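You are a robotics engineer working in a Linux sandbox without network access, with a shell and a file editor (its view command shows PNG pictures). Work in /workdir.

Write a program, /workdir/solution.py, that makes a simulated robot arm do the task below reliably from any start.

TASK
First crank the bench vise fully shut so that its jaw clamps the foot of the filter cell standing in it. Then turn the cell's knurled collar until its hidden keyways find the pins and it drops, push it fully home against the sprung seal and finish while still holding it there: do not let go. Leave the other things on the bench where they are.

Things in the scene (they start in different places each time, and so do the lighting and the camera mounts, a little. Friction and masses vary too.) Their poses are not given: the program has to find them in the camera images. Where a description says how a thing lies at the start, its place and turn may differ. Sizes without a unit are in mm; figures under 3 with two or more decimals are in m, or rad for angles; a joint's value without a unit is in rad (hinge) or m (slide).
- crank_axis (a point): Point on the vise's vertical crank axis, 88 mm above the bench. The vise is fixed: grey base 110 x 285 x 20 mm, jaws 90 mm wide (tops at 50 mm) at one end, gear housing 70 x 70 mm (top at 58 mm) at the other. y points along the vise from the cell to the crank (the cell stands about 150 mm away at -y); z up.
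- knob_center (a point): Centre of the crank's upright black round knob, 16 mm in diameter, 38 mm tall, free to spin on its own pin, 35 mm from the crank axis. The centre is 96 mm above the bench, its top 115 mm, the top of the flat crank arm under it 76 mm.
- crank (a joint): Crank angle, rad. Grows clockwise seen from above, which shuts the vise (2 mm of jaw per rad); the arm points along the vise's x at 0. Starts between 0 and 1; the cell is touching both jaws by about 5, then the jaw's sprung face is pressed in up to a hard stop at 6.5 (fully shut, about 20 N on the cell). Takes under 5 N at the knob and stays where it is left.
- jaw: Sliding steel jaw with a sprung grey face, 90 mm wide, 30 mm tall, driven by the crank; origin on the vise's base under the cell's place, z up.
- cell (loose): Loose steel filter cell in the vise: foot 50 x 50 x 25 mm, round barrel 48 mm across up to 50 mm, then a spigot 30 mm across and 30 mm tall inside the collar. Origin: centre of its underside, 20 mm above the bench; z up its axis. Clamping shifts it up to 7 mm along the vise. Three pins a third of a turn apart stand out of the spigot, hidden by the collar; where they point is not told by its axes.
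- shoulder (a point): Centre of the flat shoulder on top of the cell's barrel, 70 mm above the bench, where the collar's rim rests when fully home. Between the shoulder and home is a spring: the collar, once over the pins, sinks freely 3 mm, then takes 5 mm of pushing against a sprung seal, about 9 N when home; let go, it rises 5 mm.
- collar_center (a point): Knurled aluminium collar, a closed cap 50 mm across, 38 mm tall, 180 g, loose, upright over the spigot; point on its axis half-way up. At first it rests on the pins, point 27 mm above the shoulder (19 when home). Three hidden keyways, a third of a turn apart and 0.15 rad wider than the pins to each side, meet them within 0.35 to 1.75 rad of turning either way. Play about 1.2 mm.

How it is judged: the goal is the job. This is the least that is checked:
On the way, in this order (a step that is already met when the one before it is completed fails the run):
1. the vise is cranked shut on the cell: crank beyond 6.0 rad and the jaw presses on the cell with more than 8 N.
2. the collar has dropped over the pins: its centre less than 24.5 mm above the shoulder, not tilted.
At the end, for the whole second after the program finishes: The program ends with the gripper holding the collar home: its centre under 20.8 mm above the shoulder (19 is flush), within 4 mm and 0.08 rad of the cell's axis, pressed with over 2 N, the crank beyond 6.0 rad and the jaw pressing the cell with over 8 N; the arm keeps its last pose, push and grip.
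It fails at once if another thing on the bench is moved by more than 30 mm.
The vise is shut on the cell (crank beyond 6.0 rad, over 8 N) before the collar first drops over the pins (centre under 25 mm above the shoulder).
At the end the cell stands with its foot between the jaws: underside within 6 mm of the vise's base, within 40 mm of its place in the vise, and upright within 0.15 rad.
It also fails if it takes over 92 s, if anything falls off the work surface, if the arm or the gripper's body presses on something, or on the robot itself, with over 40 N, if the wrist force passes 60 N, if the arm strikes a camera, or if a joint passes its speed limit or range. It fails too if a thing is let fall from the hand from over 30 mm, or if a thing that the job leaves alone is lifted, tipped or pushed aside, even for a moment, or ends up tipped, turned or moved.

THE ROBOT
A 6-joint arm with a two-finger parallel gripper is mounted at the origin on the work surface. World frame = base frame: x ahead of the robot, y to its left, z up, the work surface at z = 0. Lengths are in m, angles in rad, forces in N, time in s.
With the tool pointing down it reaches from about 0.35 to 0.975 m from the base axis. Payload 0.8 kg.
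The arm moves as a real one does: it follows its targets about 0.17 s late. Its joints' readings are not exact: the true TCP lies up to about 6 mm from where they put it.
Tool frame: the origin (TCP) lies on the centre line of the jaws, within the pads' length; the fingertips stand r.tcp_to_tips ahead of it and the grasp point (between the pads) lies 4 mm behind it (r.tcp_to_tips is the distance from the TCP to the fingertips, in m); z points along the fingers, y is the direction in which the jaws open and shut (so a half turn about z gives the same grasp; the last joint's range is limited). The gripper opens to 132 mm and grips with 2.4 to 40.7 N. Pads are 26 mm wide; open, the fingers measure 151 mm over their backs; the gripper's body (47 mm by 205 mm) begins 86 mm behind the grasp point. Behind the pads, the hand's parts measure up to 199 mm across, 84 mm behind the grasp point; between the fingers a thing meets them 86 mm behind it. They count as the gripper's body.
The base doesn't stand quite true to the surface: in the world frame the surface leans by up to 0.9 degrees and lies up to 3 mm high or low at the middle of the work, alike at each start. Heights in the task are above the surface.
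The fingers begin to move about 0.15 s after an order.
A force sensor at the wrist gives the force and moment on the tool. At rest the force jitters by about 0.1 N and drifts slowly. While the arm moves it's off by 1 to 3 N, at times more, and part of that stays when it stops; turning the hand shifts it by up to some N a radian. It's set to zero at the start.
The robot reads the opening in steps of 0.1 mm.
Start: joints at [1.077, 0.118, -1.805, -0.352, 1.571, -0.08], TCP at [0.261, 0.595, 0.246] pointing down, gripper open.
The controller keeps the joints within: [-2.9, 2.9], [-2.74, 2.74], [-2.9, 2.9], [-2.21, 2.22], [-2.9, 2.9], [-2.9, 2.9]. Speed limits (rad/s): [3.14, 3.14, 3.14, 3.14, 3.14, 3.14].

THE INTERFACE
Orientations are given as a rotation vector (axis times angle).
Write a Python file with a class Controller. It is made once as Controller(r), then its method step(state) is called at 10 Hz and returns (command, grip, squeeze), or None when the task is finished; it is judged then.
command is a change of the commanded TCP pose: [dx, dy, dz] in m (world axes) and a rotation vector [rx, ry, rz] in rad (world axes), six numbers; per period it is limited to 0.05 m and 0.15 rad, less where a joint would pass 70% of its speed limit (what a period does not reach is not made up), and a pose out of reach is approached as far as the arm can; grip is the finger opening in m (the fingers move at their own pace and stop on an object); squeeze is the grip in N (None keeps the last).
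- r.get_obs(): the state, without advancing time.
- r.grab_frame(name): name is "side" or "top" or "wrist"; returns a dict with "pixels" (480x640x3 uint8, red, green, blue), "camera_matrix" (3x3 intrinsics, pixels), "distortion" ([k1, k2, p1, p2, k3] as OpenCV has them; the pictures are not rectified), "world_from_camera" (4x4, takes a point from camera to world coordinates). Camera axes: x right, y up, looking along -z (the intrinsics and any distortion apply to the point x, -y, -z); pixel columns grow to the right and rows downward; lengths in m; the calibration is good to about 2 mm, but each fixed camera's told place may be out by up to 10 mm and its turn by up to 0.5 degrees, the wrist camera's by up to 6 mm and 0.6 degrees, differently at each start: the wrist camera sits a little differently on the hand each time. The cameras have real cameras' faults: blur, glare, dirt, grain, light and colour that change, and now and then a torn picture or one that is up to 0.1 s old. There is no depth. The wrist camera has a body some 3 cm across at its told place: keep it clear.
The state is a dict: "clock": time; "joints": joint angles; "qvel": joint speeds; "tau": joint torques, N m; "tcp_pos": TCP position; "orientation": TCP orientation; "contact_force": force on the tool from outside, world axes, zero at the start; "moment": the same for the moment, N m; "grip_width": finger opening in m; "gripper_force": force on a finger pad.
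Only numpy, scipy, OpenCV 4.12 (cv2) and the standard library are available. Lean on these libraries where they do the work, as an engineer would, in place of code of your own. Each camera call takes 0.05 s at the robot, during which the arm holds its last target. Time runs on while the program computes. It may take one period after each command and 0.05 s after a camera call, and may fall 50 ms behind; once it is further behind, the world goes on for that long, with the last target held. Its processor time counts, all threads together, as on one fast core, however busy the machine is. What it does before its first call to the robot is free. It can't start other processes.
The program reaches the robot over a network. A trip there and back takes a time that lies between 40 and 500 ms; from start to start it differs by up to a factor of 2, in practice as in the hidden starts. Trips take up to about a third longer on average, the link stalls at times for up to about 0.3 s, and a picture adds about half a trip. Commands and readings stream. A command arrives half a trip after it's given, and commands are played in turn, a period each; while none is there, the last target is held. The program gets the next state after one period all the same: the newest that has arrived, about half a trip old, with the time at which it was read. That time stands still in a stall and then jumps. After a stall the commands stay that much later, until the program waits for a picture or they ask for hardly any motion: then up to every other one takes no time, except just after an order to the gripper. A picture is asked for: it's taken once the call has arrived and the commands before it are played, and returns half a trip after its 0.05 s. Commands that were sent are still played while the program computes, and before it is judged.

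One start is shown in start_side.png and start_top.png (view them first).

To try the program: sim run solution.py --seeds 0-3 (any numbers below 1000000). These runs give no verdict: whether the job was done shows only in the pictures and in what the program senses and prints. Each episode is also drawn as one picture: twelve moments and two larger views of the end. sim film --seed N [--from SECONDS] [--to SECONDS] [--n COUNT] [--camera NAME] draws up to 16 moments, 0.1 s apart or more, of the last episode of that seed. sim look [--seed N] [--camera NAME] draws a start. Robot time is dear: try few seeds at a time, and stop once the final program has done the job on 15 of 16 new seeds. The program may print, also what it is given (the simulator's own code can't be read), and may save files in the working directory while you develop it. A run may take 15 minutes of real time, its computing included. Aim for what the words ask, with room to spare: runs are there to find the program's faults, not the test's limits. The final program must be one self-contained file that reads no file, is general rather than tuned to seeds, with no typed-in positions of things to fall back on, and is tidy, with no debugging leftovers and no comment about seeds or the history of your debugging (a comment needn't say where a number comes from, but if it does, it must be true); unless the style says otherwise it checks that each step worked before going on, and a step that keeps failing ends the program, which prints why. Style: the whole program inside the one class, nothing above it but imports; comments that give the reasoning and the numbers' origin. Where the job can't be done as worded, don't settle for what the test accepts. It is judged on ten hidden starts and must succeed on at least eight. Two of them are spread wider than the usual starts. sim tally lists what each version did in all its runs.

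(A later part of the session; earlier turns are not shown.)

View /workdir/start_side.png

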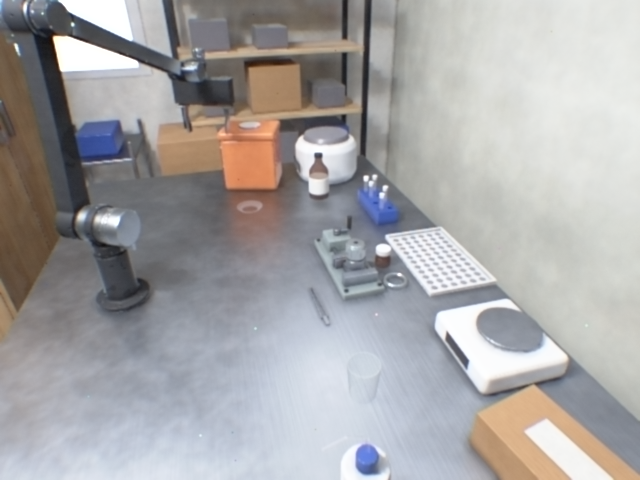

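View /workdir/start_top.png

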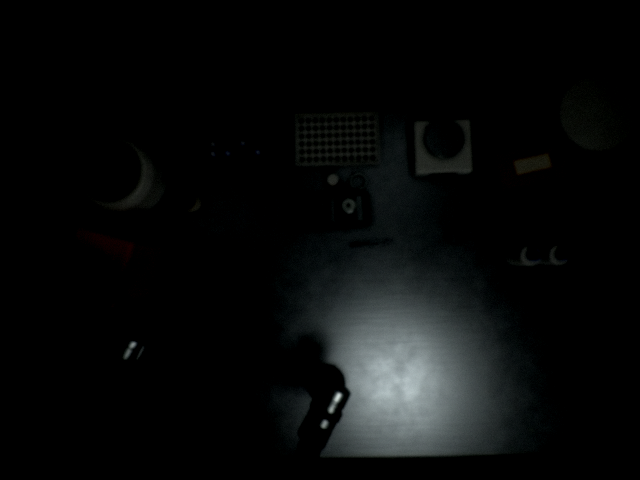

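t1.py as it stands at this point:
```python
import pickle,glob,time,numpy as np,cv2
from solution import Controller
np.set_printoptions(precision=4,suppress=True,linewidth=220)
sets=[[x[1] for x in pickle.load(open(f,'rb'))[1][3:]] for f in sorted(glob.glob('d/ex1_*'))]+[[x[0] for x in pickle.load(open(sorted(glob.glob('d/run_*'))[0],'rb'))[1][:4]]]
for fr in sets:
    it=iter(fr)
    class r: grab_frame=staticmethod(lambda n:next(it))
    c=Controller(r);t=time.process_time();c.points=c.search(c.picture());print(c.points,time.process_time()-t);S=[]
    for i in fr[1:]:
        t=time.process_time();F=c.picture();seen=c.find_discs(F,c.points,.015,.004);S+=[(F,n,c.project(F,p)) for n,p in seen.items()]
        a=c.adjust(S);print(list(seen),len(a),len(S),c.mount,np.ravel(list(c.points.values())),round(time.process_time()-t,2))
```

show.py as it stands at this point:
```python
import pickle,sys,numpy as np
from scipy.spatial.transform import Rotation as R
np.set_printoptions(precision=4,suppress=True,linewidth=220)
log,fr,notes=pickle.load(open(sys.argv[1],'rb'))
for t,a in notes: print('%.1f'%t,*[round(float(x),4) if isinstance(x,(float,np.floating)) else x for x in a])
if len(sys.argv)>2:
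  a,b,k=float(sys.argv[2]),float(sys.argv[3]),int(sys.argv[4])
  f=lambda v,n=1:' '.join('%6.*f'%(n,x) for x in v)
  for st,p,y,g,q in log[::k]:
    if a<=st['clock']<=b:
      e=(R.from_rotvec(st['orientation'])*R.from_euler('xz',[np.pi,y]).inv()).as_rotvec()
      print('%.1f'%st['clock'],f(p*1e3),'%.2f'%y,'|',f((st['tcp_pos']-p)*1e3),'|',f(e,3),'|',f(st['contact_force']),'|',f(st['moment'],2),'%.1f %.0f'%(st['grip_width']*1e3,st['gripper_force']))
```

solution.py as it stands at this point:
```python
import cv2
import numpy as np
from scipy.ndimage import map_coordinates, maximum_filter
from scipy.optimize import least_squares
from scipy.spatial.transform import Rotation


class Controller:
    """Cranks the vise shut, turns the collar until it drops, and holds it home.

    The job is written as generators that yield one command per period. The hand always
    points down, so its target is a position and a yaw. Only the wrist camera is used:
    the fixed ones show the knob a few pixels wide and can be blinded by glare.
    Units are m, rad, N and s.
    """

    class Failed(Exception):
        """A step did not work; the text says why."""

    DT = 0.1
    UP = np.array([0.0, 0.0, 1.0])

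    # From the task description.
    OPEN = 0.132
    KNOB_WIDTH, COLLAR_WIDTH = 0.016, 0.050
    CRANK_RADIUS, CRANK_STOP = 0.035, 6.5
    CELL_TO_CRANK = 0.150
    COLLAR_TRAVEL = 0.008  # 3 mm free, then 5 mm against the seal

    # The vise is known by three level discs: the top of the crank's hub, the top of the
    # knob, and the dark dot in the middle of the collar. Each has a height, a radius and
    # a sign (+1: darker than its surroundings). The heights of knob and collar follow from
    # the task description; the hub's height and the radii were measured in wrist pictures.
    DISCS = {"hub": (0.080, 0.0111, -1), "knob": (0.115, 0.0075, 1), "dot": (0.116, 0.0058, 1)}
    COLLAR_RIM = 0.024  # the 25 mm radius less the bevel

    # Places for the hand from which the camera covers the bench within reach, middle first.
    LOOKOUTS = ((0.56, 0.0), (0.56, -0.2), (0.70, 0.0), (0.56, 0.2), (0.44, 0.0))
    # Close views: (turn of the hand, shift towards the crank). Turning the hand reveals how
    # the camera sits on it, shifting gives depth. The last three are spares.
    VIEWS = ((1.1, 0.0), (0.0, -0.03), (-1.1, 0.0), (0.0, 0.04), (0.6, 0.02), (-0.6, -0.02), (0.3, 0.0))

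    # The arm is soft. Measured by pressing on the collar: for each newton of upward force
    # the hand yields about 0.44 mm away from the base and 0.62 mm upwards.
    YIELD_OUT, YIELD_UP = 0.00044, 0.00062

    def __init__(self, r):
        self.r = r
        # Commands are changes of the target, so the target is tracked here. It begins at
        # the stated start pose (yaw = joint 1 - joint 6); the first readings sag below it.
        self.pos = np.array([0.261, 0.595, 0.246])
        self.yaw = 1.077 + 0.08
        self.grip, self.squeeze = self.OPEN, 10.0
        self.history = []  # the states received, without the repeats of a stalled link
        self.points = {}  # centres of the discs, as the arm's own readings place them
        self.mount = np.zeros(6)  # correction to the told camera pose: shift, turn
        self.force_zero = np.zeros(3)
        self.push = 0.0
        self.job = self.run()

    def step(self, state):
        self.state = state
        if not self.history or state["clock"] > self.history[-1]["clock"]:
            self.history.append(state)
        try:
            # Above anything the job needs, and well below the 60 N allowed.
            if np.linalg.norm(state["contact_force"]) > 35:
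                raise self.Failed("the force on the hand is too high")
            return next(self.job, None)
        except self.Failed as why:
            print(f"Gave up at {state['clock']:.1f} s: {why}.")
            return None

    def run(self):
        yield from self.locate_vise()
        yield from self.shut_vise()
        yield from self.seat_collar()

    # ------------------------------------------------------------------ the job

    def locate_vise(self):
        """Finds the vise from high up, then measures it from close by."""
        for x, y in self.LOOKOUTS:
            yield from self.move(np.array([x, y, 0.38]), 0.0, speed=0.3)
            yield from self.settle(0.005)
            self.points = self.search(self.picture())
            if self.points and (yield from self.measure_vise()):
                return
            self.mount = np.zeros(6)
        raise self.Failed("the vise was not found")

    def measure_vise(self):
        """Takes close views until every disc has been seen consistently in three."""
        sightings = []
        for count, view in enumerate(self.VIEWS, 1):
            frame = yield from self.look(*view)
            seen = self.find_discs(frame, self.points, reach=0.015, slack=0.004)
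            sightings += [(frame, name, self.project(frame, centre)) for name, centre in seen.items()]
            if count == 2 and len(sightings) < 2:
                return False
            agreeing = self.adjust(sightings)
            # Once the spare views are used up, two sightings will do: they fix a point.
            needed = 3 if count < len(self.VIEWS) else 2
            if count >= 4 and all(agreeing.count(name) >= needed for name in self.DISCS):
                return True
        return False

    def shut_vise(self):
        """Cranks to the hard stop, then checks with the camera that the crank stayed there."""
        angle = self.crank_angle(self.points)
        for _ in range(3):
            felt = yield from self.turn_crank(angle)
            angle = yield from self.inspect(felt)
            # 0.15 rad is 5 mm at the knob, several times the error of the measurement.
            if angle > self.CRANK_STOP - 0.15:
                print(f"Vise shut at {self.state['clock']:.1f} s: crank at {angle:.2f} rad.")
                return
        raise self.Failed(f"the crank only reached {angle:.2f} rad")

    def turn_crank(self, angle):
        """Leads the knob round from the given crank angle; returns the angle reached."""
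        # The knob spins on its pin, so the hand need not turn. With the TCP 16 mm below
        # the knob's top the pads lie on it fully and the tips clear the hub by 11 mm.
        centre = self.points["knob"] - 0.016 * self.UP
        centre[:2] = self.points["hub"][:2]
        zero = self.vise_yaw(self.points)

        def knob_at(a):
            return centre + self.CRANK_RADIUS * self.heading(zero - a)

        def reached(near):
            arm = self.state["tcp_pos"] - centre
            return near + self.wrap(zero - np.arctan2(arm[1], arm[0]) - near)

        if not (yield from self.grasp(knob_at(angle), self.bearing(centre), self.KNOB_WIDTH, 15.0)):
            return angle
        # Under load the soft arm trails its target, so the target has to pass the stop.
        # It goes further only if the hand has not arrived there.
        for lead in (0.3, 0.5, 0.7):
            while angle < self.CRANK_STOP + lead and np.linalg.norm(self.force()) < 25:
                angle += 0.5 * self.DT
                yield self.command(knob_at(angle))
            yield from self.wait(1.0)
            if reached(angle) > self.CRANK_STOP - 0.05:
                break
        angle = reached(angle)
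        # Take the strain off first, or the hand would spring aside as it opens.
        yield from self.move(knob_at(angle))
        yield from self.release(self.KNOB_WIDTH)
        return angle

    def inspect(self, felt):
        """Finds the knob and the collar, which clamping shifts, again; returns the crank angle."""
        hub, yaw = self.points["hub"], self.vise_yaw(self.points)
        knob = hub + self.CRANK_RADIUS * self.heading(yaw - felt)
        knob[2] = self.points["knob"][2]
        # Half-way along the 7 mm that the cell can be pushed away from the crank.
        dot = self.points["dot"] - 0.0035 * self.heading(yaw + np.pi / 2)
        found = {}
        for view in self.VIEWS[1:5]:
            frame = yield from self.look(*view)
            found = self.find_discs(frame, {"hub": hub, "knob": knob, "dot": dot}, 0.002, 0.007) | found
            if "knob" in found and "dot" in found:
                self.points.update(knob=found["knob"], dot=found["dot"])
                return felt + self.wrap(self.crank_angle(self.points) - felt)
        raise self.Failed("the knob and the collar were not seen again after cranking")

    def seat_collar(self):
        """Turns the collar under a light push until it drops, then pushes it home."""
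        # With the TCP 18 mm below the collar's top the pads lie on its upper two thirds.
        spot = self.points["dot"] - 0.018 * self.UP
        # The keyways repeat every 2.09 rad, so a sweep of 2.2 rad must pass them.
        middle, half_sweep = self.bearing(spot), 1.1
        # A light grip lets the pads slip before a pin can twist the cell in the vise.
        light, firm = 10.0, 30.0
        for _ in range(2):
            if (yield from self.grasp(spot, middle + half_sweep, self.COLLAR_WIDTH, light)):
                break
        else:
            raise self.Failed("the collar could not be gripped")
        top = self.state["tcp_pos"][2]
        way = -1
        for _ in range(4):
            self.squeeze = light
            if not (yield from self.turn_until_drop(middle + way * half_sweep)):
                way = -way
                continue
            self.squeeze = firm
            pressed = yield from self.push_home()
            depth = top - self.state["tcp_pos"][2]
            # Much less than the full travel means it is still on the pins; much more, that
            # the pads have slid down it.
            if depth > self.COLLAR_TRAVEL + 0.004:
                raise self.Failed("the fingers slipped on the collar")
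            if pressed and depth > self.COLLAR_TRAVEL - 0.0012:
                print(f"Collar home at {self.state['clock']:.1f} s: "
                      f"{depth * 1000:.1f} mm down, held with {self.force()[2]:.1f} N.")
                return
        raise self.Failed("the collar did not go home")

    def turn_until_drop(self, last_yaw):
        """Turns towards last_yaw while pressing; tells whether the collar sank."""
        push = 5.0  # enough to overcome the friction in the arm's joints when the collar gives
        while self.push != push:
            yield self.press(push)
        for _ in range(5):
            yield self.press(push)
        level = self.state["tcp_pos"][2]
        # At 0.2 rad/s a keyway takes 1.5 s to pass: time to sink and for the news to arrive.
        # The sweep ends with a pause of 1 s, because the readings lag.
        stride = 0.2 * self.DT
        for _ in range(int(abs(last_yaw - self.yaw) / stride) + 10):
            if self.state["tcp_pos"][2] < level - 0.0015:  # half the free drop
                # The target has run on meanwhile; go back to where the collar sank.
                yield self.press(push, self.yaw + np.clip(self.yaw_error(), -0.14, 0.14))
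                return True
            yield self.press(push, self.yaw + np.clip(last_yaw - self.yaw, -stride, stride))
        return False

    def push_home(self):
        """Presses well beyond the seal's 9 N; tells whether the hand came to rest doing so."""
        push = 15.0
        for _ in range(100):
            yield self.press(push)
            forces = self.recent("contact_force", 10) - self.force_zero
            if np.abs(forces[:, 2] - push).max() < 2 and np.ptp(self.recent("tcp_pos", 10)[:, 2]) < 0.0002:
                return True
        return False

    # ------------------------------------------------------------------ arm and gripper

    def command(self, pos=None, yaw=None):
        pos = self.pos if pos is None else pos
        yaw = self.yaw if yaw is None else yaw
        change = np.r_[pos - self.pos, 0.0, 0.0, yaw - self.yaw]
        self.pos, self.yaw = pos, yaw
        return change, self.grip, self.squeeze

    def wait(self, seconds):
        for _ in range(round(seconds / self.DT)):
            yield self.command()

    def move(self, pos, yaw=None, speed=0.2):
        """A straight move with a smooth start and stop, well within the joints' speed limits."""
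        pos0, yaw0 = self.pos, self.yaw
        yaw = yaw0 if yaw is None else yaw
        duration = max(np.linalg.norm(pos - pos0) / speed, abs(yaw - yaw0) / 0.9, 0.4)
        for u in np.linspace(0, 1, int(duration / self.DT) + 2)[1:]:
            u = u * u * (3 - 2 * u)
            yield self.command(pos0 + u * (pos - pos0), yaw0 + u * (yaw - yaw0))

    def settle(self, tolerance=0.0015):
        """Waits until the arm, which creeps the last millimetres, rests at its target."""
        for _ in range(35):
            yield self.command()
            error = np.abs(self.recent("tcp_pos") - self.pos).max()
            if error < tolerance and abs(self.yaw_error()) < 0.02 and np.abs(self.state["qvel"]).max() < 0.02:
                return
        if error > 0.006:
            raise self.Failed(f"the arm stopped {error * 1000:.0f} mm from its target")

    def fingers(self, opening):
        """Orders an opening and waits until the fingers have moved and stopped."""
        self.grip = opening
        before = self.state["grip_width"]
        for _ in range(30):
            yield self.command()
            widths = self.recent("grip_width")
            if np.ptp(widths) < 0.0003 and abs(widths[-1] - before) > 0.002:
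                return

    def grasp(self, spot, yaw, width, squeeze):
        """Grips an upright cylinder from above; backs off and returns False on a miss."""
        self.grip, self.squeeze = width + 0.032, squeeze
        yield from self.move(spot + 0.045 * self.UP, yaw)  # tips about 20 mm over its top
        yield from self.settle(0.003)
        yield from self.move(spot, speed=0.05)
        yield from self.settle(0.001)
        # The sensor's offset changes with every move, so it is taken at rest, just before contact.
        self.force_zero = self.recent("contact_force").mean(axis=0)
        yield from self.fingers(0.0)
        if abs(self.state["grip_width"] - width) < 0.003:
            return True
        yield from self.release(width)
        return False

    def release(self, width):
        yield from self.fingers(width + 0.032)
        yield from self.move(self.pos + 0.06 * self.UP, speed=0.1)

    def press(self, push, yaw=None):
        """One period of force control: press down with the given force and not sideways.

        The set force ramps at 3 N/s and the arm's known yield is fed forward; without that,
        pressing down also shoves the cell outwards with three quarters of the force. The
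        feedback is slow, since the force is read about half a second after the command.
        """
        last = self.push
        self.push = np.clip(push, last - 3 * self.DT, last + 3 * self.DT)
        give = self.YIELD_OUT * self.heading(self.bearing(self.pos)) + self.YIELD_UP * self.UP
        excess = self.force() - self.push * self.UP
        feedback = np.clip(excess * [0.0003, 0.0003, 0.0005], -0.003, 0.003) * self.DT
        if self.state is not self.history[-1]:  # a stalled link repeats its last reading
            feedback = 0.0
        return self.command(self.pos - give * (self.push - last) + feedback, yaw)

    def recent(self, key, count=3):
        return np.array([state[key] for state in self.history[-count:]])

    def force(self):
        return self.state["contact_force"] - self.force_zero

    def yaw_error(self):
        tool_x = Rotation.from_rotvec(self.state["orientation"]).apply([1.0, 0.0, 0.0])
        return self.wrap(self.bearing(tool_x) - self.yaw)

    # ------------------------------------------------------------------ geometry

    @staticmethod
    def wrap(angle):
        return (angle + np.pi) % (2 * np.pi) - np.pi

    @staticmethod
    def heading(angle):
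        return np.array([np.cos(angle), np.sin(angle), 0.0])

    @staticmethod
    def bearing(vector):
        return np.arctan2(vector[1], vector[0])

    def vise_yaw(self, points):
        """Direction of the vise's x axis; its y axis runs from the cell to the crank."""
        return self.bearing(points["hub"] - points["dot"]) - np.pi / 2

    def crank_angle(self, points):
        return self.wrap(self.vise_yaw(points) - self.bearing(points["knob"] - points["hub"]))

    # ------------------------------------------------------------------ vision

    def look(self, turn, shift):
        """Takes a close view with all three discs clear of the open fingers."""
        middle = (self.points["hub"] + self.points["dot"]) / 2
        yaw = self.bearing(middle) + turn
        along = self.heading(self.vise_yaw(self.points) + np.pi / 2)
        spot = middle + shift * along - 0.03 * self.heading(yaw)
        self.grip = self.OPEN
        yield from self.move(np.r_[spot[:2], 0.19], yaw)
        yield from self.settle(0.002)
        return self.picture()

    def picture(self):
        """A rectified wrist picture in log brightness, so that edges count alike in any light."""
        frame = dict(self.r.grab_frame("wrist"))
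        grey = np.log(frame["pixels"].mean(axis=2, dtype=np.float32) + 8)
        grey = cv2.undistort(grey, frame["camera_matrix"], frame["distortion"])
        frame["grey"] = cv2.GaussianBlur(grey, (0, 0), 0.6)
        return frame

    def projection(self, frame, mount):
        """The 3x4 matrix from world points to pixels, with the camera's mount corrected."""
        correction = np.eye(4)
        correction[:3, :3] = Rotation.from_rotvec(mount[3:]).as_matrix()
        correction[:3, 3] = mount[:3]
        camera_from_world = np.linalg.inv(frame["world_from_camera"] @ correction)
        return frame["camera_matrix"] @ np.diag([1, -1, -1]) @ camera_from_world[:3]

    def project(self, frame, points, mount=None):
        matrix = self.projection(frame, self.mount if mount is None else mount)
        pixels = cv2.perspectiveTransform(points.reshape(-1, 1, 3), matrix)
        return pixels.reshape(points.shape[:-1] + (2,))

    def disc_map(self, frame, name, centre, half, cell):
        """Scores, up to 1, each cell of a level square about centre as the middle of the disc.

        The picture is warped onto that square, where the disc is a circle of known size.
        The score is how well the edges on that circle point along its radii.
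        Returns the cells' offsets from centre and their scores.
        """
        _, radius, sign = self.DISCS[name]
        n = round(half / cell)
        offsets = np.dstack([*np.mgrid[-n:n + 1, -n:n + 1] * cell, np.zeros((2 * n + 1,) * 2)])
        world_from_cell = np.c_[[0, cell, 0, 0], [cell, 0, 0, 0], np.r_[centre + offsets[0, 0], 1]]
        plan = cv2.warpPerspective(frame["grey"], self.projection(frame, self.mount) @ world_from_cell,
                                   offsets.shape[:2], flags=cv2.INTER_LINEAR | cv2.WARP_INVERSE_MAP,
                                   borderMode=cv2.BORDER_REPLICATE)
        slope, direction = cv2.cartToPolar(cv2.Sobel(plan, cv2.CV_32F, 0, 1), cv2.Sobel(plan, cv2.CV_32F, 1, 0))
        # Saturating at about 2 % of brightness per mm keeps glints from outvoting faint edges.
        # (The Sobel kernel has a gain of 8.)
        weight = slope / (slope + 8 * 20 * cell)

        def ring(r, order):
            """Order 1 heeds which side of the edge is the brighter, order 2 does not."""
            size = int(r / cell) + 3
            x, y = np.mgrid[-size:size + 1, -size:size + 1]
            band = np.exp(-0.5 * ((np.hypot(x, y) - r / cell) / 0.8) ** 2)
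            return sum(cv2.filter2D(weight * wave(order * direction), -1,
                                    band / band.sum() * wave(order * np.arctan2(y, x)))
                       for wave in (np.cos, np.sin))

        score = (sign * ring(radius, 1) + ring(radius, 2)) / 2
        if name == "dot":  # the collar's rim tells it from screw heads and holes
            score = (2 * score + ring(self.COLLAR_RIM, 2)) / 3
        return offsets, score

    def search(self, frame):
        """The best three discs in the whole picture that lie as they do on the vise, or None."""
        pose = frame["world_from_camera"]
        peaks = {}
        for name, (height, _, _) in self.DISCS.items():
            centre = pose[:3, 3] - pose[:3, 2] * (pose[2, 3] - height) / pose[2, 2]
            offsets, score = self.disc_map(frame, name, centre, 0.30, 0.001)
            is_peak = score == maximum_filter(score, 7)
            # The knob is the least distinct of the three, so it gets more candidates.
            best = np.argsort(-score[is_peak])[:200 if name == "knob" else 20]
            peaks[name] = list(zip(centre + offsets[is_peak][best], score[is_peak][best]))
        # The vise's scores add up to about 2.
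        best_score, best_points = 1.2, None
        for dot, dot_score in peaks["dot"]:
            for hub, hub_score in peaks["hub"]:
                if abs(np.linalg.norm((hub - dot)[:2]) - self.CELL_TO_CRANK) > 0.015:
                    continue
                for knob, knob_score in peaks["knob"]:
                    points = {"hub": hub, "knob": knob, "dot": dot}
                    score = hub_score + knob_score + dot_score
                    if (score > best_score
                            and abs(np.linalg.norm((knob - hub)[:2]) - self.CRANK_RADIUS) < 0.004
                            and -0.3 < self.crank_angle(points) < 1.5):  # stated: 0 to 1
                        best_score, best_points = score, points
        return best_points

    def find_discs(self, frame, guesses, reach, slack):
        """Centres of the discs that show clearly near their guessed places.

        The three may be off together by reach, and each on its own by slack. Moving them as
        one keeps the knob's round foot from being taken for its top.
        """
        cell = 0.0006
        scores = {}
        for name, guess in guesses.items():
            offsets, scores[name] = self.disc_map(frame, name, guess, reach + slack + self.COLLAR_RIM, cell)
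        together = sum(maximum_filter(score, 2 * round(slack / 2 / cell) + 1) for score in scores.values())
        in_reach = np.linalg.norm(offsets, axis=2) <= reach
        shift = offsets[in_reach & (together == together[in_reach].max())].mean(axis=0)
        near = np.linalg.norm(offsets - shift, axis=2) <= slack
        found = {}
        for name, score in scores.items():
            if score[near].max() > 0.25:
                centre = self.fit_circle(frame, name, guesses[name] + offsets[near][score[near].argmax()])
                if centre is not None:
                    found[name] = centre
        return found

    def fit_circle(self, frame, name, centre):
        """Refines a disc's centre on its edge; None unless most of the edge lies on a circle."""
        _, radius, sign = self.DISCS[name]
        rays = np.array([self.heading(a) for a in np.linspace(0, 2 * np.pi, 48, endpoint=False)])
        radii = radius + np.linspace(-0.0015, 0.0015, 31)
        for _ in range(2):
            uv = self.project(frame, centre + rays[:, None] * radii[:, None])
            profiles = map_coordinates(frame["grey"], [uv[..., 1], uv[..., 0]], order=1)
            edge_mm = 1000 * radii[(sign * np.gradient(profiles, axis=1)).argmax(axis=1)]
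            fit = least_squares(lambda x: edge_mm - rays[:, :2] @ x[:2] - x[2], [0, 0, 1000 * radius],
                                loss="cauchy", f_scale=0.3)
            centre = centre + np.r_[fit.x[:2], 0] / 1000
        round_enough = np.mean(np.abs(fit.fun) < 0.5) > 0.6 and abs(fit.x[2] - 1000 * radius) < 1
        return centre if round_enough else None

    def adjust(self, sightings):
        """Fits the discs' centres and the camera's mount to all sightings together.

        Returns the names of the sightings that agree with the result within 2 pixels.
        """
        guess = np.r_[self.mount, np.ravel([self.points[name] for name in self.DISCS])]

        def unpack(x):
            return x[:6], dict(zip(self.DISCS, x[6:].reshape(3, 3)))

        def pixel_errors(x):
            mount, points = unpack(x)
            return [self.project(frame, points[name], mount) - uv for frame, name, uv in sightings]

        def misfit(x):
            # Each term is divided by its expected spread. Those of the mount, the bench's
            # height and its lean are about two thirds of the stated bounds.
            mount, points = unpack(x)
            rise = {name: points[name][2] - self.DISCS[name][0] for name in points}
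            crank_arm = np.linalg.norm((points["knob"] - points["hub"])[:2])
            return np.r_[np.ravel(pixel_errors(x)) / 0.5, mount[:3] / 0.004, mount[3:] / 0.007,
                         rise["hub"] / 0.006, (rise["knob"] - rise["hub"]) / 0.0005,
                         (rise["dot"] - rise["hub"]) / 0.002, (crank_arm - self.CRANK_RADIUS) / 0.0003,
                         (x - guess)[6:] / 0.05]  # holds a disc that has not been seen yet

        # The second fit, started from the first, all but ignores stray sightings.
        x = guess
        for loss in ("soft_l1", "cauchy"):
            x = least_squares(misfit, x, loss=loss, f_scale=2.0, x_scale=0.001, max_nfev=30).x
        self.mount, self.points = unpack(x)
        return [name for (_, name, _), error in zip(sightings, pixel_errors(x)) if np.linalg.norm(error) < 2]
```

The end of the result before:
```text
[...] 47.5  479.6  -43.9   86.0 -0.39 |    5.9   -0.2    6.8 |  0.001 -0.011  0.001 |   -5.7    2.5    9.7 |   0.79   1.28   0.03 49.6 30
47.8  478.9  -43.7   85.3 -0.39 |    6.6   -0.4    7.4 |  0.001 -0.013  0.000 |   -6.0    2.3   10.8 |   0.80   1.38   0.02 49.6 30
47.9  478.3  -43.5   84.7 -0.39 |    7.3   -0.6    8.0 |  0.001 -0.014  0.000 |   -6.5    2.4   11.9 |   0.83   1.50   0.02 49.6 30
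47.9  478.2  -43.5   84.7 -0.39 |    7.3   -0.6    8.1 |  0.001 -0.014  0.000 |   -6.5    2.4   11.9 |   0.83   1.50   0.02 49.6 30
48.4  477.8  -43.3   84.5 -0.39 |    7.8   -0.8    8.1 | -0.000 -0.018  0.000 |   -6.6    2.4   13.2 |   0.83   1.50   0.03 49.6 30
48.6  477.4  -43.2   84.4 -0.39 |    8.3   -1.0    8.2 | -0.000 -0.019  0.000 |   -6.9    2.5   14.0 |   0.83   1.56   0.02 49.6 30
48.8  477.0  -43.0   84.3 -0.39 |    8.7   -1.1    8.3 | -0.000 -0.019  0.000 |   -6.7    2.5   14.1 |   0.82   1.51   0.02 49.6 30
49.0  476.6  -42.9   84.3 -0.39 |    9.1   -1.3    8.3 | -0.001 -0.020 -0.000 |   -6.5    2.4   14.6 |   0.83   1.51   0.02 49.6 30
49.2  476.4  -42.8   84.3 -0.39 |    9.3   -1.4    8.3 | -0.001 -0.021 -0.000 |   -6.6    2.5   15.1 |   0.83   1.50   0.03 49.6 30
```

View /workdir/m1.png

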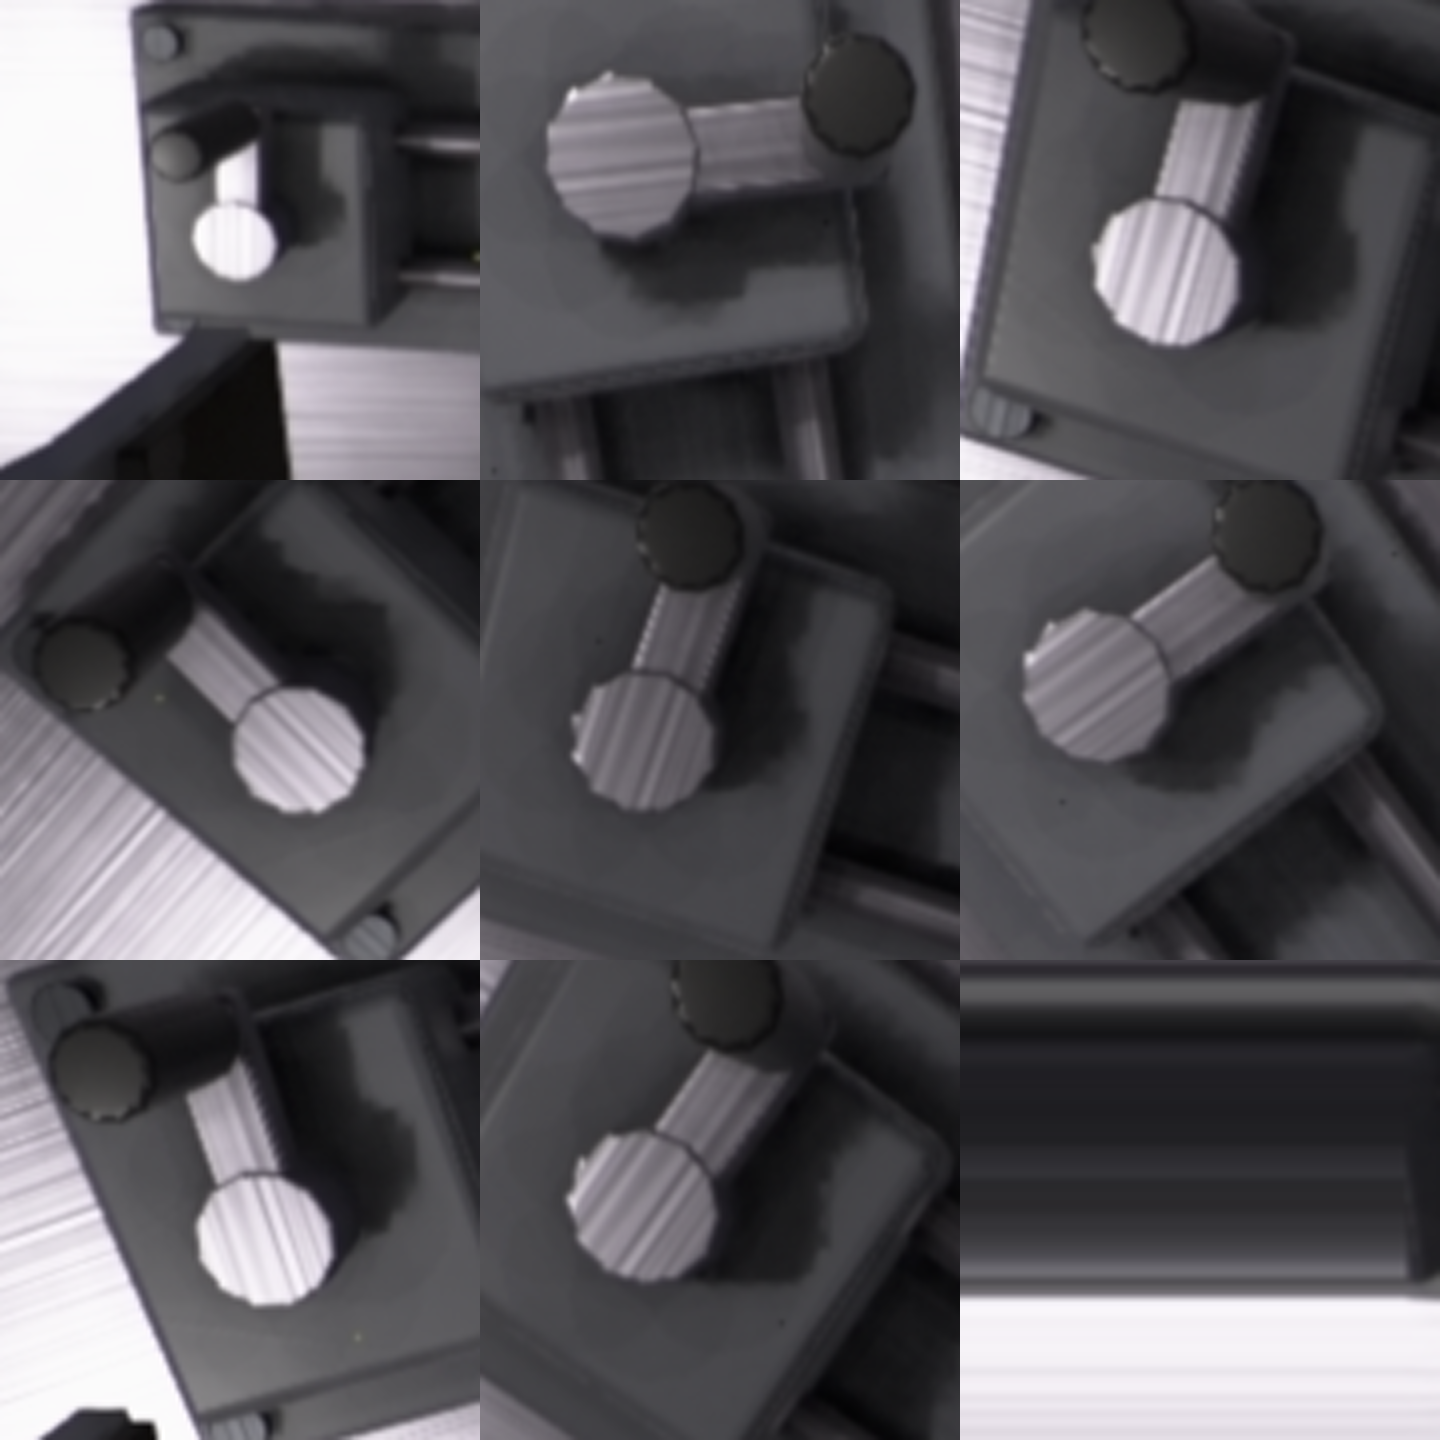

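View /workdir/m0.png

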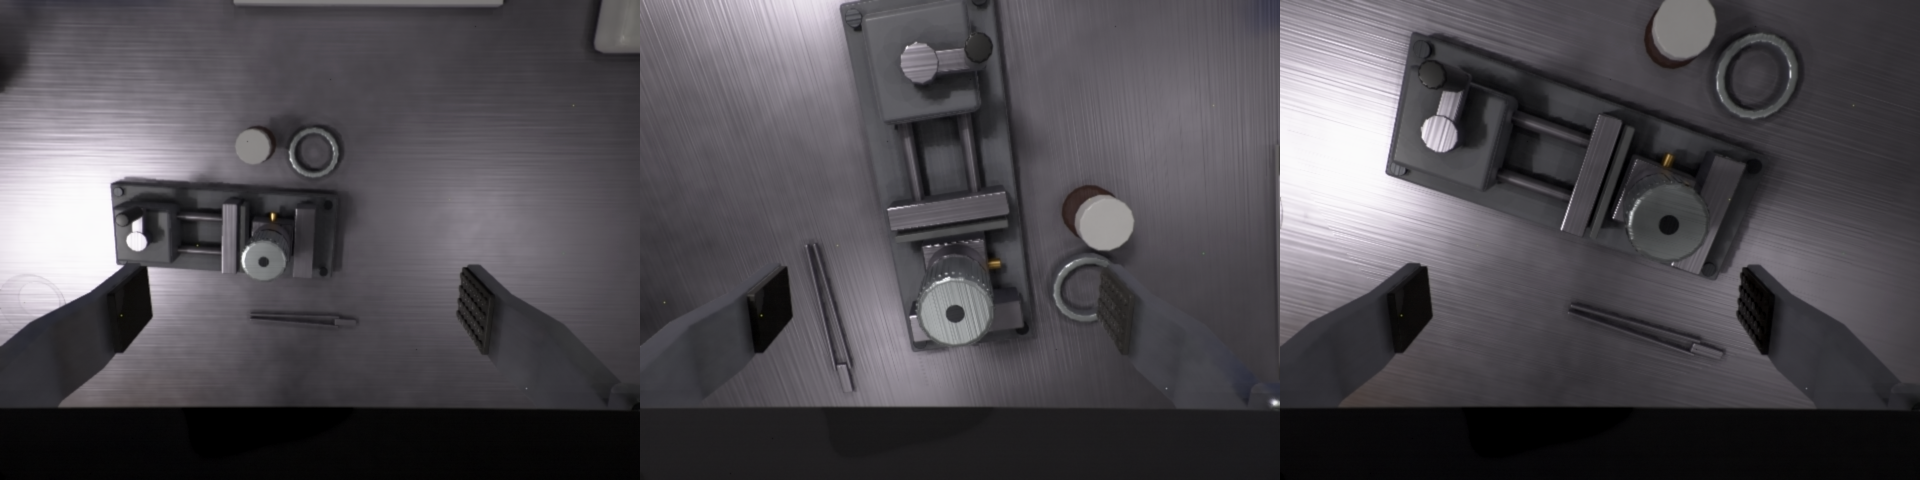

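```bash
cd /workdir; python3 - <<'E'
s=open('solution.py').read()
def rep(a,b):
    global s
    assert s.count(a)==1,a
    s=s.replace(a,b)
def between(a,b,new):
    global s
    i=s.index(a);j=s.index(b,i);s=s[:i]+new+s[j:]
between("    # The vise is known by three","    # Places for the hand",'''    # The vise is known by two level discs: the bright top of the crank's hub and the dark
    # dot in the middle of the collar. Each has a height, a radius and a sign (+1: darker
    # than its surroundings). The dot's height follows from the task description; the other
    # figures were measured in wrist pictures.
    DISCS = {"hub": (0.080, 0.0111, -1), "dot": (0.116, 0.0058, 1)}
    COLLAR_RIM = 0.024  # the 25 mm radius less the bevel
    # Tops of the knob and of the crank arm (stated: 115 and 76 mm) relative to the hub's.
    KNOB_RISE, ARM_RISE = 0.035, -0.004
    ARM_WIDTH = 0.014  # measured in wrist pictures

''')
between("    def run(self):","    def turn_crank",'''    def run(self):
        angle = yield from self.locate_vise()
        yield from self.shut_vise(angle)
        yield from self.seat_collar()

    # ------------------------------------------------------------------ the job

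    def locate_vise(self):
        """Finds the vise from high up and measures it from close by; returns the crank angle."""
        for x, y in self.LOOKOUTS:
            yield from self.move(np.array([x, y, 0.38]), 0.0, speed=0.3)
            yield from self.settle(0.005)
            self.mount = np.zeros(6)
            self.points = self.search(self.picture())
            if self.points:
                angle = yield from self.measure_vise()
                if angle is not None:
                    return angle
        raise self.Failed("the vise was not found")

    def measure_vise(self):
        """Takes close views until three agree on each disc; returns the crank angle or None."""
        frames, sightings = [], []
        for view in self.VIEWS:
            frame = yield from self.look(*view)
            frames.append(frame)
            seen = self.find_discs(frame, self.points, reach=0.015, slack=0.004)
            sightings += [(frame, name, self.project(frame, centre)) for name, centre in seen.items()]
            agreeing = self.adjust(sightings)
            fewest = min(agreeing.count(name) for name in self.DISCS)
            if len(frames) >= 3 and fewest == 0:  # the search was fooled
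                return None
            # Once the spare views are used up, two sightings will do: they fix a point.
            if len(frames) >= 4 and fewest >= (3 if len(frames) < len(self.VIEWS) else 2):
                angle, score = self.find_crank(frames, self.points, *self.CRANK_START)
                if score > self.CRANK_SEEN:
                    return angle
        return None

    def shut_vise(self, angle):
        """Cranks to the hard stop, then checks with the camera that the crank stayed there."""
        for _ in range(3):
            felt = yield from self.turn_crank(angle)
            angle = yield from self.inspect(felt)
            # 0.15 rad is 5 mm at the knob, several times the error of the measurement.
            if angle > self.CRANK_STOP - 0.15:
                print(f"Vise shut at {self.state['clock']:.1f} s: crank at {angle:.2f} rad.")
                return
        raise self.Failed(f"the crank only reached {angle:.2f} rad")

''')
rep('''        centre = self.points["knob"] - 0.016 * self.UP
        centre[:2] = self.points["hub"][:2]
''','''        centre = self.points["hub"] + (self.KNOB_RISE - 0.016) * self.UP
''')
between("    def inspect","    def seat_collar",'''    def inspect(self, felt):
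        """Finds the collar again, as clamping shifts it, and the crank near the angle felt."""
        # Half-way along the 7 mm that the cell can be pushed away from the crank.
        guess = self.points["dot"] - 0.0035 * self.heading(self.vise_yaw(self.points) + np.pi / 2)
        frames, dot = [], None
        for view in self.VIEWS[1:5]:
            frames.append((yield from self.look(*view)))
            if dot is None:
                dot = self.find_discs(frames[-1], {"dot": guess}, reach=0.007, slack=0.002).get("dot")
            if dot is not None:
                self.points["dot"] = dot
                angle, score = self.find_crank(frames, self.points, felt - 0.7, felt + 0.7)
                if score > self.CRANK_SEEN:
                    return angle
        raise self.Failed("the crank and the collar were not seen again after cranking")

''')
rep('''    CELL_TO_CRANK = 0.150
''','''    CRANK_START = (-0.4, 1.6)  # 0 to 1, with a margin
    CELL_TO_CRANK = 0.150
''')
rep('''    ARM_WIDTH = 0.014  # measured in wrist pictures
''','''    ARM_WIDTH = 0.014  # measured in wrist pictures
    CRANK_SEEN = 0.25
''')
between("    def crank_angle","    # ------------------------------------------------------------------ vision","")
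rep("with all three discs clear","with the crank and the collar clear")
between("    def search","    def find_discs",'''    def search(self, frame):
        """The hub and the dot that best make a vise in the whole picture, or None."""
        pose = frame["world_from_camera"]
        peaks = {}
        for name, (height, _, _) in self.DISCS.items():
            centre = pose[:3, 3] - pose[:3, 2] * (pose[2, 3] - height) / pose[2, 2]
            offsets, score = self.disc_map(frame, name, centre, 0.30, 0.001)
            is_peak = score == maximum_filter(score, 7)
            best = np.argsort(-score[is_peak])[:12]
            peaks[name] = list(zip(centre + offsets[is_peak][best], score[is_peak][best]))
        best_score, best_points = self.VISE_SEEN, None
        for dot, dot_score in peaks["dot"]:
            for hub, hub_score in peaks["hub"]:
                if abs(np.linalg.norm((hub - dot)[:2]) - self.CELL_TO_CRANK) < 0.015:
                    points = {"hub": hub, "dot": dot}
                    score = hub_score + dot_score + self.find_crank([frame], points, *self.CRANK_START)[1]
                    if score > best_score:
                        best_score, best_points = score, points
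        return best_points

    def find_crank(self, frames, points, lowest, highest):
        """The crank angle whose outline best lies along edges in the pictures, and its score.

        The black knob alone can vanish against the housing, so the outline has two parts
        of equal weight: the rim of the knob's top and the sides of the bright arm.
        """
        rim = [self.heading(a) for a in np.linspace(0, 2 * np.pi, 24, endpoint=False)]
        outline = [[self.CRANK_RADIUS, 0, self.KNOB_RISE] + 0.0076 * ray for ray in rim]  # inside the bevel
        normals = list(rim)
        for side in (-1, 1):
            # From just outside the hub to just short of the knob.
            outline += [[x, side * self.ARM_WIDTH / 2, self.ARM_RISE] for x in np.linspace(0.012, 0.027, 12)]
            normals += [[0, side, 0]] * 12
        across = 0.0005 * np.array(normals)
        along = np.cross(self.UP, across)
        probes = np.array(outline) + np.array([across, -across, along, -along])
        angles = np.arange(lowest, highest, 0.01)
        turns = Rotation.from_rotvec(np.outer(self.vise_yaw(points) - angles, self.UP)).as_matrix()
        probes = points["hub"] + np.einsum("aij,pnj->pani", turns, probes)
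        score = np.zeros(len(angles))
        for frame in frames:
            grey = self.sample(frame, probes)
            step_across, step_along = (grey[0] - grey[1]) ** 2, (grey[2] - grey[3]) ** 2
            agreement = (step_across - step_along) / (step_across + step_along + 0.04 ** 2)
            score += agreement.mean(axis=1) / len(frames)
        score = gaussian_filter1d(score, 2)
        self.dbg = angles, score
        return angles[score.argmax()], score.max()

''')
rep("    CRANK_SEEN = 0.25\n","    VISE_SEEN, CRANK_SEEN = 1.1, 0.25\n")
rep("import map_coordinates,","import gaussian_filter1d, map_coordinates,")
rep('''        The three may be off together by reach, and each on its own by slack. Moving them as
        one keeps the knob's round foot from being taken for its top.
''','''        They may be off together by reach, and each on its own by slack. Moving them as one
        lets a clear disc lead the way to a faint one.
''')
rep('''            uv = self.project(frame, centre + rays[:, None] * radii[:, None])
            profiles = map_coordinates(frame["grey"], [uv[..., 1], uv[..., 0]], order=1)
''','''            profiles = self.sample(frame, centre + rays[:, None] * radii[:, None])
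''')
rep('''    def disc_map(''','''    def sample(self, frame, points):
        uv = self.project(frame, points)
        return map_coordinates(frame["grey"], [uv[..., 1], uv[..., 0]], order=1, mode="nearest")

    def disc_map(''')
rep("x[6:].reshape(3, 3)","x[6:].reshape(-1, 3)")
between('''            crank_arm = np.linalg''','''                         (x - guess)''','''            return np.r_[np.ravel(pixel_errors(x)) / 0.5, mount[:3] / 0.004, mount[3:] / 0.007,
                         rise["hub"] / 0.006, (rise["dot"] - rise["hub"]) / 0.002,
''')
between('''        push = 5.0  #''','''    def push_home''','''        push = 6.0  # enough to overcome the friction in the arm's joints when the collar gives
        while self.push != push:
            yield self.press(push)
        for _ in range(5):
            yield self.press(push)
        level = self.state["tcp_pos"][2]
        # At 0.2 rad/s a keyway takes 1.5 s to pass: time to sink and for the news to arrive.
        stride = 0.2 * self.DT
        for _ in range(200):
            if self.state["tcp_pos"][2] < level - 0.0015:  # half the free drop
                # The target has run on meanwhile; go back to where the collar sank.
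                yield self.press(push, self.yaw + np.clip(self.yaw_error(), -0.14, 0.14))
                return True
            if self.force()[2] < push / 2:
                # The support has gone, but a stuck joint may be holding the hand up. Turning
                # on could carry the keyways past the pins, so wait for the push to return.
                yield self.press(push)
            elif abs(last_yaw - self.yaw) + abs(self.yaw_error()) > 0.02:
                yield self.press(push, self.yaw + np.clip(last_yaw - self.yaw, -stride, stride))
            else:
                break
        return False

''')
open('solution.py','w').write(s)
E
cat > t1.py <<'E'
import pickle,glob,time,sys,numpy as np,cv2
from solution import Controller
np.set_printoptions(precision=4,suppress=True,linewidth=220)
files=sys.argv[1:] or sorted(glob.glob('d/run_*'))
sets=[[x[0] for x in pickle.load(open(f,'rb'))[1][:6]] for f in files]
if not sys.argv[1:]: sets+=[[x[1] for x in pickle.load(open(f,'rb'))[1][3:]] for f in sorted(glob.glob('d/ex1_*'))]
def second(c):
    a,s=c.dbg; return round(s[abs(a-a[s.argmax()])>.15].max(),2)
for fr in sets:
    it=iter(fr)
    class r: grab_frame=staticmethod(lambda n:next(it))
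    c=Controller(r);t=time.process_time();F=c.picture();c.points=c.search(F);t=time.process_time()-t
    lo,hi=.5,2.8
    for k in range(6):
        c.VISE_SEEN=(lo+hi)/2
        if c.search(F): lo=c.VISE_SEEN
        else: hi=c.VISE_SEEN
    # score with the hub painted out
    G=dict(F,grey=F['grey'].copy());u=c.project(F,c.points['hub']).astype(int);cv2.circle(G['grey'],tuple(map(int,u)),45,float(np.median(F['grey'])),-1)
    l2,hi=.3,2.
    for k in range(5):
        c.VISE_SEEN=(l2+hi)/2
        if c.search(G): l2=c.VISE_SEEN
        else: hi=c.VISE_SEEN
    print('search %.2f false %.2f t %.2f'%(lo,l2,t));S=[];Fs=[]
    for i in fr[1:5]:
        F=c.picture();Fs.append(F);seen=c.find_discs(F,c.points,.015,.004);S+=[(F,n,c.project(F,p)) for n,p in seen.items()]
        a=c.adjust(S)
    print(len(a),len(S),c.mount,np.ravel(list(c.points.values())))
    print('  all',np.round(c.find_crank(Fs,c.points,-.4,1.6),2),second(c),[(np.round(c.find_crank([F],c.points,-.4,1.6),2),float(second(c))) for F in Fs+([c.picture()] if len(fr)>5 else [])])
E
python3 t1.py
```

```text
search 2.15 false 1.15 t 0.25
7 8 [0.     0.0032 0.0003 0.0003 0.0024 0.0006] [ 0.5741  0.1122  0.0813  0.5608 -0.0353  0.1185]
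  all [0.62 0.4 ] 0.18 [(array([0.61, 0.58]), 0.22), (array([0.63, 0.49]), 0.29), (array([0.62, 0.51]), 0.18), (array([0.24, 0.54]), 0.17)]
search 2.22 false 1.04 t 0.29
8 8 [ 0.0015 -0.0008  0.0019 -0.0013  0.0003 -0.0012] [ 0.6004  0.0134  0.0751  0.5675 -0.1309  0.1124]
  all [0.59 0.72] 0.16 [(array([0.58, 0.81]), 0.17), (array([0.59, 0.67]), 0.17), (array([0.58, 0.68]), 0.23), (array([0.59, 0.72]), 0.18), (array([0.19, 0.7 ]), 0.12)]
search 2.12 false 0.88 t 0.24
8 8 [-0.0003  0.0009 -0.0001 -0.0011  0.0001  0.0011] [ 0.4846  0.1096  0.0807  0.4849 -0.0389  0.1179]
  all [0.99 0.61] 0.18 [(array([0.99, 0.67]), 0.22), (array([0.98, 0.43]), 0.25), (array([0.99, 0.58]), 0.23), (array([0.99, 0.75]), 0.19), (array([0.23, 0.7 ]), 0.29)]
search 2.22 false 1.36 t 0.21
8 8 [ 0.0006  0.0005 -0.     -0.0018 -0.0034  0.0034] [ 0.5387 -0.0529  0.0803  0.5705 -0.1991  0.1171]
  all [0.09 0.72] 0.1 [(array([0.09, 0.72]), 0.17), (array([0.08, 0.66]), 0.08), (array([0.08, 0.75]), 0.13), (array([0.09, 0.75]), 0.22), (array([0.17, 0.64]), 0.1)]
search 2.22 false 1.31 t 0.23
8 8 [-0.0001 -0.0037  0.0008 -0.0033  0.0013  0.0072] [0.4904 0.2024 0.076  0.4806 0.0527 0.113 ]
  all [0.05 0.7 ] 0.16 [(array([0.05, 0.8 ]), 0.21), (array([0.05, 0.67]), 0.21), (array([0.03, 0.63]), 0.13), (array([0.05, 0.7 ]), 0.22), (array([0.05, 0.77]), 0.24)]
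search 2.15 false 1.20 t 0.21
6 6 [-0.0005  0.0023  0.0002  0.0019 -0.0027 -0.0017] [ 0.5611  0.0372  0.0807  0.5086 -0.1013  0.1175]
  all [0.83 0.59] 0.15 [(array([0.84, 0.63]), 0.15), (array([0.81, 0.67]), 0.27), (array([0.81, 0.56]), 0.18), (array([0.84, 0.56]), 0.13)]
search 2.15 false 1.47 t 0.24
6 6 [ 0.0042  0.0012  0.0006  0.0029 -0.0045 -0.    ] [ 0.5028  0.0819  0.0794  0.5299 -0.0623  0.118 ]
  all [0.3  0.45] 0.19 [(array([0.86, 0.34]), 0.27), (array([0.31, 0.62]), 0.18), (array([0.28, 0.33]), 0.16), (array([0.31, 0.63]), 0.26)]
```

```bash
cd /workdir; cp solution.py sol_dbg.py; sed -i 's/from solution/from sol_dbg/' t1.py; python3 - <<'E'
s=open('solution.py').read()
def rep(a,b):
    global s
    assert s.count(a)==1,a
    s=s.replace(a,b)
rep("        self.dbg = angles, score\n","")
rep("    VISE_SEEN, CRANK_SEEN = 1.1, 0.25\n",'''    # Least scores to believe. In sample pictures the vise scored over 2 and other things
    # under 1.5; the crank about 0.6 at its true angle and under 0.3 at others.
    VISE_SEEN, CRANK_SEEN = 1.5, 0.33
''')
rep('''        The set force ramps at 3 N/s and the arm's known yield is fed forward; without that,
        pressing down also shoves the cell outwards with three quarters of the force. The
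        feedback is slow, since the force is read about half a second after the command.
''','''        The set force ramps at 3 N/s and the arm's known yield is fed forward: a target that
        only went down would shove the cell outwards with three quarters of the force. The
        feedback is slow, since the force is read about half a second after the command.
''')
rep("press down with the given force and not sideways","press down with the given force, easing any side load")
open('solution.py','w').write(s)
h=open('harness.txt').read()
h=h.replace("    def adjust","    def find_crank(s,f,*a):\n        o=super().find_crank(f,*a)\n        if f[0]['world_from_camera'][2,3]<.45: s.note('angle',*o)\n        return o\n    def adjust",1)
open('harness.txt','w').write(h)
E
cat > go.sh <<'E'
cat solution.py harness.txt > dev.py; sim run dev.py --seeds $1 | tee out.txt | grep -v drawn; for f in $(grep -o '/workdir/d/run.*pkl' out.txt); do echo $f; python3 show.py $f | grep -v -e ' discs' -e search | awk '/ adj /{a=$0;next}{if(a)print a;a="";print}'; done
E
bash go.sh 5,7,8,9,10,11
```

```text
seed 5: ran (48.13 s, 0.14 s of it while the program computed)
  peaks (forces smoothed over 0.04 s; joint_speed as a share of its limit): {'wrist_N': 28.33, 'joint_speed': 0.44}
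  printed:
    Vise shut at 33.5 s: crank at 6.49 rad.
    Collar home at 46.6 s: 7.9 mm down, held with 16.4 N.
    /workdir/d/run_1799215788674.pkl
seed 7: ran (50.23 s, 0.2 s of it while the program computed)
  peaks (forces smoothed over 0.04 s; joint_speed as a share of its limit): {'wrist_N': 28.5, 'joint_speed': 0.43}
  printed:
    Vise shut at 32.2 s: crank at 6.53 rad.
    Collar home at 48.8 s: 7.9 mm down, held with 16.7 N.
    /workdir/d/run_1799215793887.pkl
seed 8: ran (56.7 s, 0.57 s of it while the program computed)
  peaks (forces smoothed over 0.04 s; joint_speed as a share of its limit): {'wrist_N': 18.8, 'joint_speed': 0.45}
  printed:
    Vise shut at 37.5 s: crank at 6.45 rad.
    Collar home at 55.2 s: 7.7 mm down, held with 14.3 N.
    /workdir/d/run_1799215802733.pkl
seed 9: ran (59.63 s, 0.17 s of it while the program computed)
  peaks (forces smoothed over 0.04 s; joint_speed as a share of its limit): {'wrist_N': 16.12, 'joint_speed': 0.45}
  printed:
    Vise shut at 31.1 s: crank at 6.52 rad.
    Collar home at 58.1 s: 8.9 mm down, held with 15.4 N.
    /workdir/d/run_1799215809934.pkl
seed 10: ran (47.07 s, 0.21 s of it while the program computed)
  peaks (forces smoothed over 0.04 s; joint_speed as a share of its limit): {'wrist_N': 21.39, 'joint_speed': 0.44}
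  printed:
    Vise shut at 32.7 s: crank at 6.48 rad.
    Collar home at 45.6 s: 7.7 mm down, held with 15.7 N.
    /workdir/d/run_1799215841111.pkl
seed 11: ran (48.02 s, 0.23 s of it while the program computed)
  peaks (forces smoothed over 0.04 s; joint_speed as a share of its limit): {'wrist_N': 26.66, 'joint_speed': 0.45}
  printed:
    Vise shut at 32.5 s: crank at 6.52 rad.
    Collar home at 46.5 s: 7.0 mm down, held with 15.8 N.
    /workdir/d/run_1799215852537.pkl
6 run
/workdir/d/run_1799215788674.pkl
12.1 adj 8 8 [-0.     -0.0037  0.0008 -0.0034  0.0016  0.0066] [0.4904 0.2024 0.0758 0.4806 0.0527 0.113 ]
12.1 angle 0.05 0.6948
15.6 grasp True 0.0157 [0.0002 0.0007 0.0005] [ 0.256   0.2281 -0.2877]
32.1 crank 0.05 6.5048
33.5 angle 6.4948 0.6915
37.7 grasp True 0.0501 [0.0004 0.0002 0.0005] [0.1445 0.0938 0.0277]
43.5 drop True -0.4043
46.6 home True [-3.3665  0.3173 16.4493]
/workdir/d/run_1799215793887.pkl
11.2 adj 8 8 [0.0029 0.0006 0.001  0.0014 0.0004 0.0006] [0.629  0.2214 0.0782 0.5728 0.0796 0.1156]
11.2 angle 0.32 0.692
14.8 grasp True 0.0157 [0.0003 0.0004 0.0005] [-0.1022  0.2194  0.036 ]
30.7 crank 0.32 6.5408
32.2 angle 6.5308 0.6922
36.4 grasp True 0.0502 [0.0004 0.0002 0.0005] [ 0.4067  0.0802 -0.3063]
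45.1 drop True -0.8876
48.8 home True [-5.9108 -0.9327 16.6957]
/workdir/d/run_1799215802733.pkl
17.6 adj 8 8 [ 0.003   0.0017  0.0019 -0.002   0.0017  0.0083] [0.3471 0.2772 0.0769 0.432  0.1546 0.1158]
17.6 angle 0.85 0.6504
21.2 grasp True 0.0157 [0.     0.0007 0.0005] [ 0.3062  0.3985 -0.3924]
36.2 crank 0.85 6.4949
37.5 angle 6.4549 0.5825
41.6 grasp True 0.0498 [0.0004 0.0002 0.0005] [-0.156  -0.0881 -0.2827]
49.8 drop True -0.8484
55.2 home True [-1.1371 -0.1469 14.3127]
/workdir/d/run_1799215809934.pkl
11.2 adj 8 8 [-0.0012  0.0002  0.0004 -0.0048  0.0014  0.0035] [ 0.4826 -0.0328  0.0792  0.4742 -0.1803  0.1168]
11.2 angle 0.75 0.5825
14.7 grasp True 0.0157 [0.0004 0.0003 0.0005] [-0.0855  0.1099  0.1752]
29.9 crank 0.75 6.5389
31.1 angle 6.5189 0.5712
35.1 grasp True 0.0495 [ 0.0003 -0.0001  0.0005] [ 0.2332  0.1617 -0.1736]
43.7 drop True -0.9702
47.2 home True [-4.4272  1.928  15.9802]
54.4 drop True -0.6377
58.1 home True [-4.2632  1.2368 15.4085]
/workdir/d/run_1799215841111.pkl
11.7 adj 8 8 [ 0.0046  0.003   0.0024 -0.0005 -0.0036  0.0006] [ 0.5845 -0.0847  0.0765  0.5228 -0.2199  0.1138]
11.7 angle 0.48 0.5845
15.3 grasp True 0.0157 [0.0004 0.     0.0005] [ 0.0091 -0.0727 -0.0768]
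30.9 crank 0.48 6.4834
32.7 angle 6.4834 0.4246
37.0 grasp True 0.0504 [0.0004 0.0003 0.0005] [ 0.0836 -0.1954  0.0302]
41.8 drop True -0.3798
45.6 home True [-1.937   1.643  15.7081]
/workdir/d/run_1799215852537.pkl
11.4 adj 8 8 [-0.0001  0.0037  0.0026  0.0017  0.0058  0.0058] [ 0.4952  0.0316  0.0763  0.4406 -0.1093  0.114 ]
11.4 angle 0.17 0.7222
14.9 grasp True 0.0157 [0.0004 0.0004 0.0005] [0.0109 0.3191 0.2669]
31.1 crank 0.17 6.5317
32.5 angle 6.5217 0.7461
36.5 grasp True 0.0493 [0.0004 0.0001 0.0005] [ 0.0209 -0.0121 -0.2158]
43.5 drop True -0.6678
46.5 home True [-2.7574  1.1348 15.7719]
```

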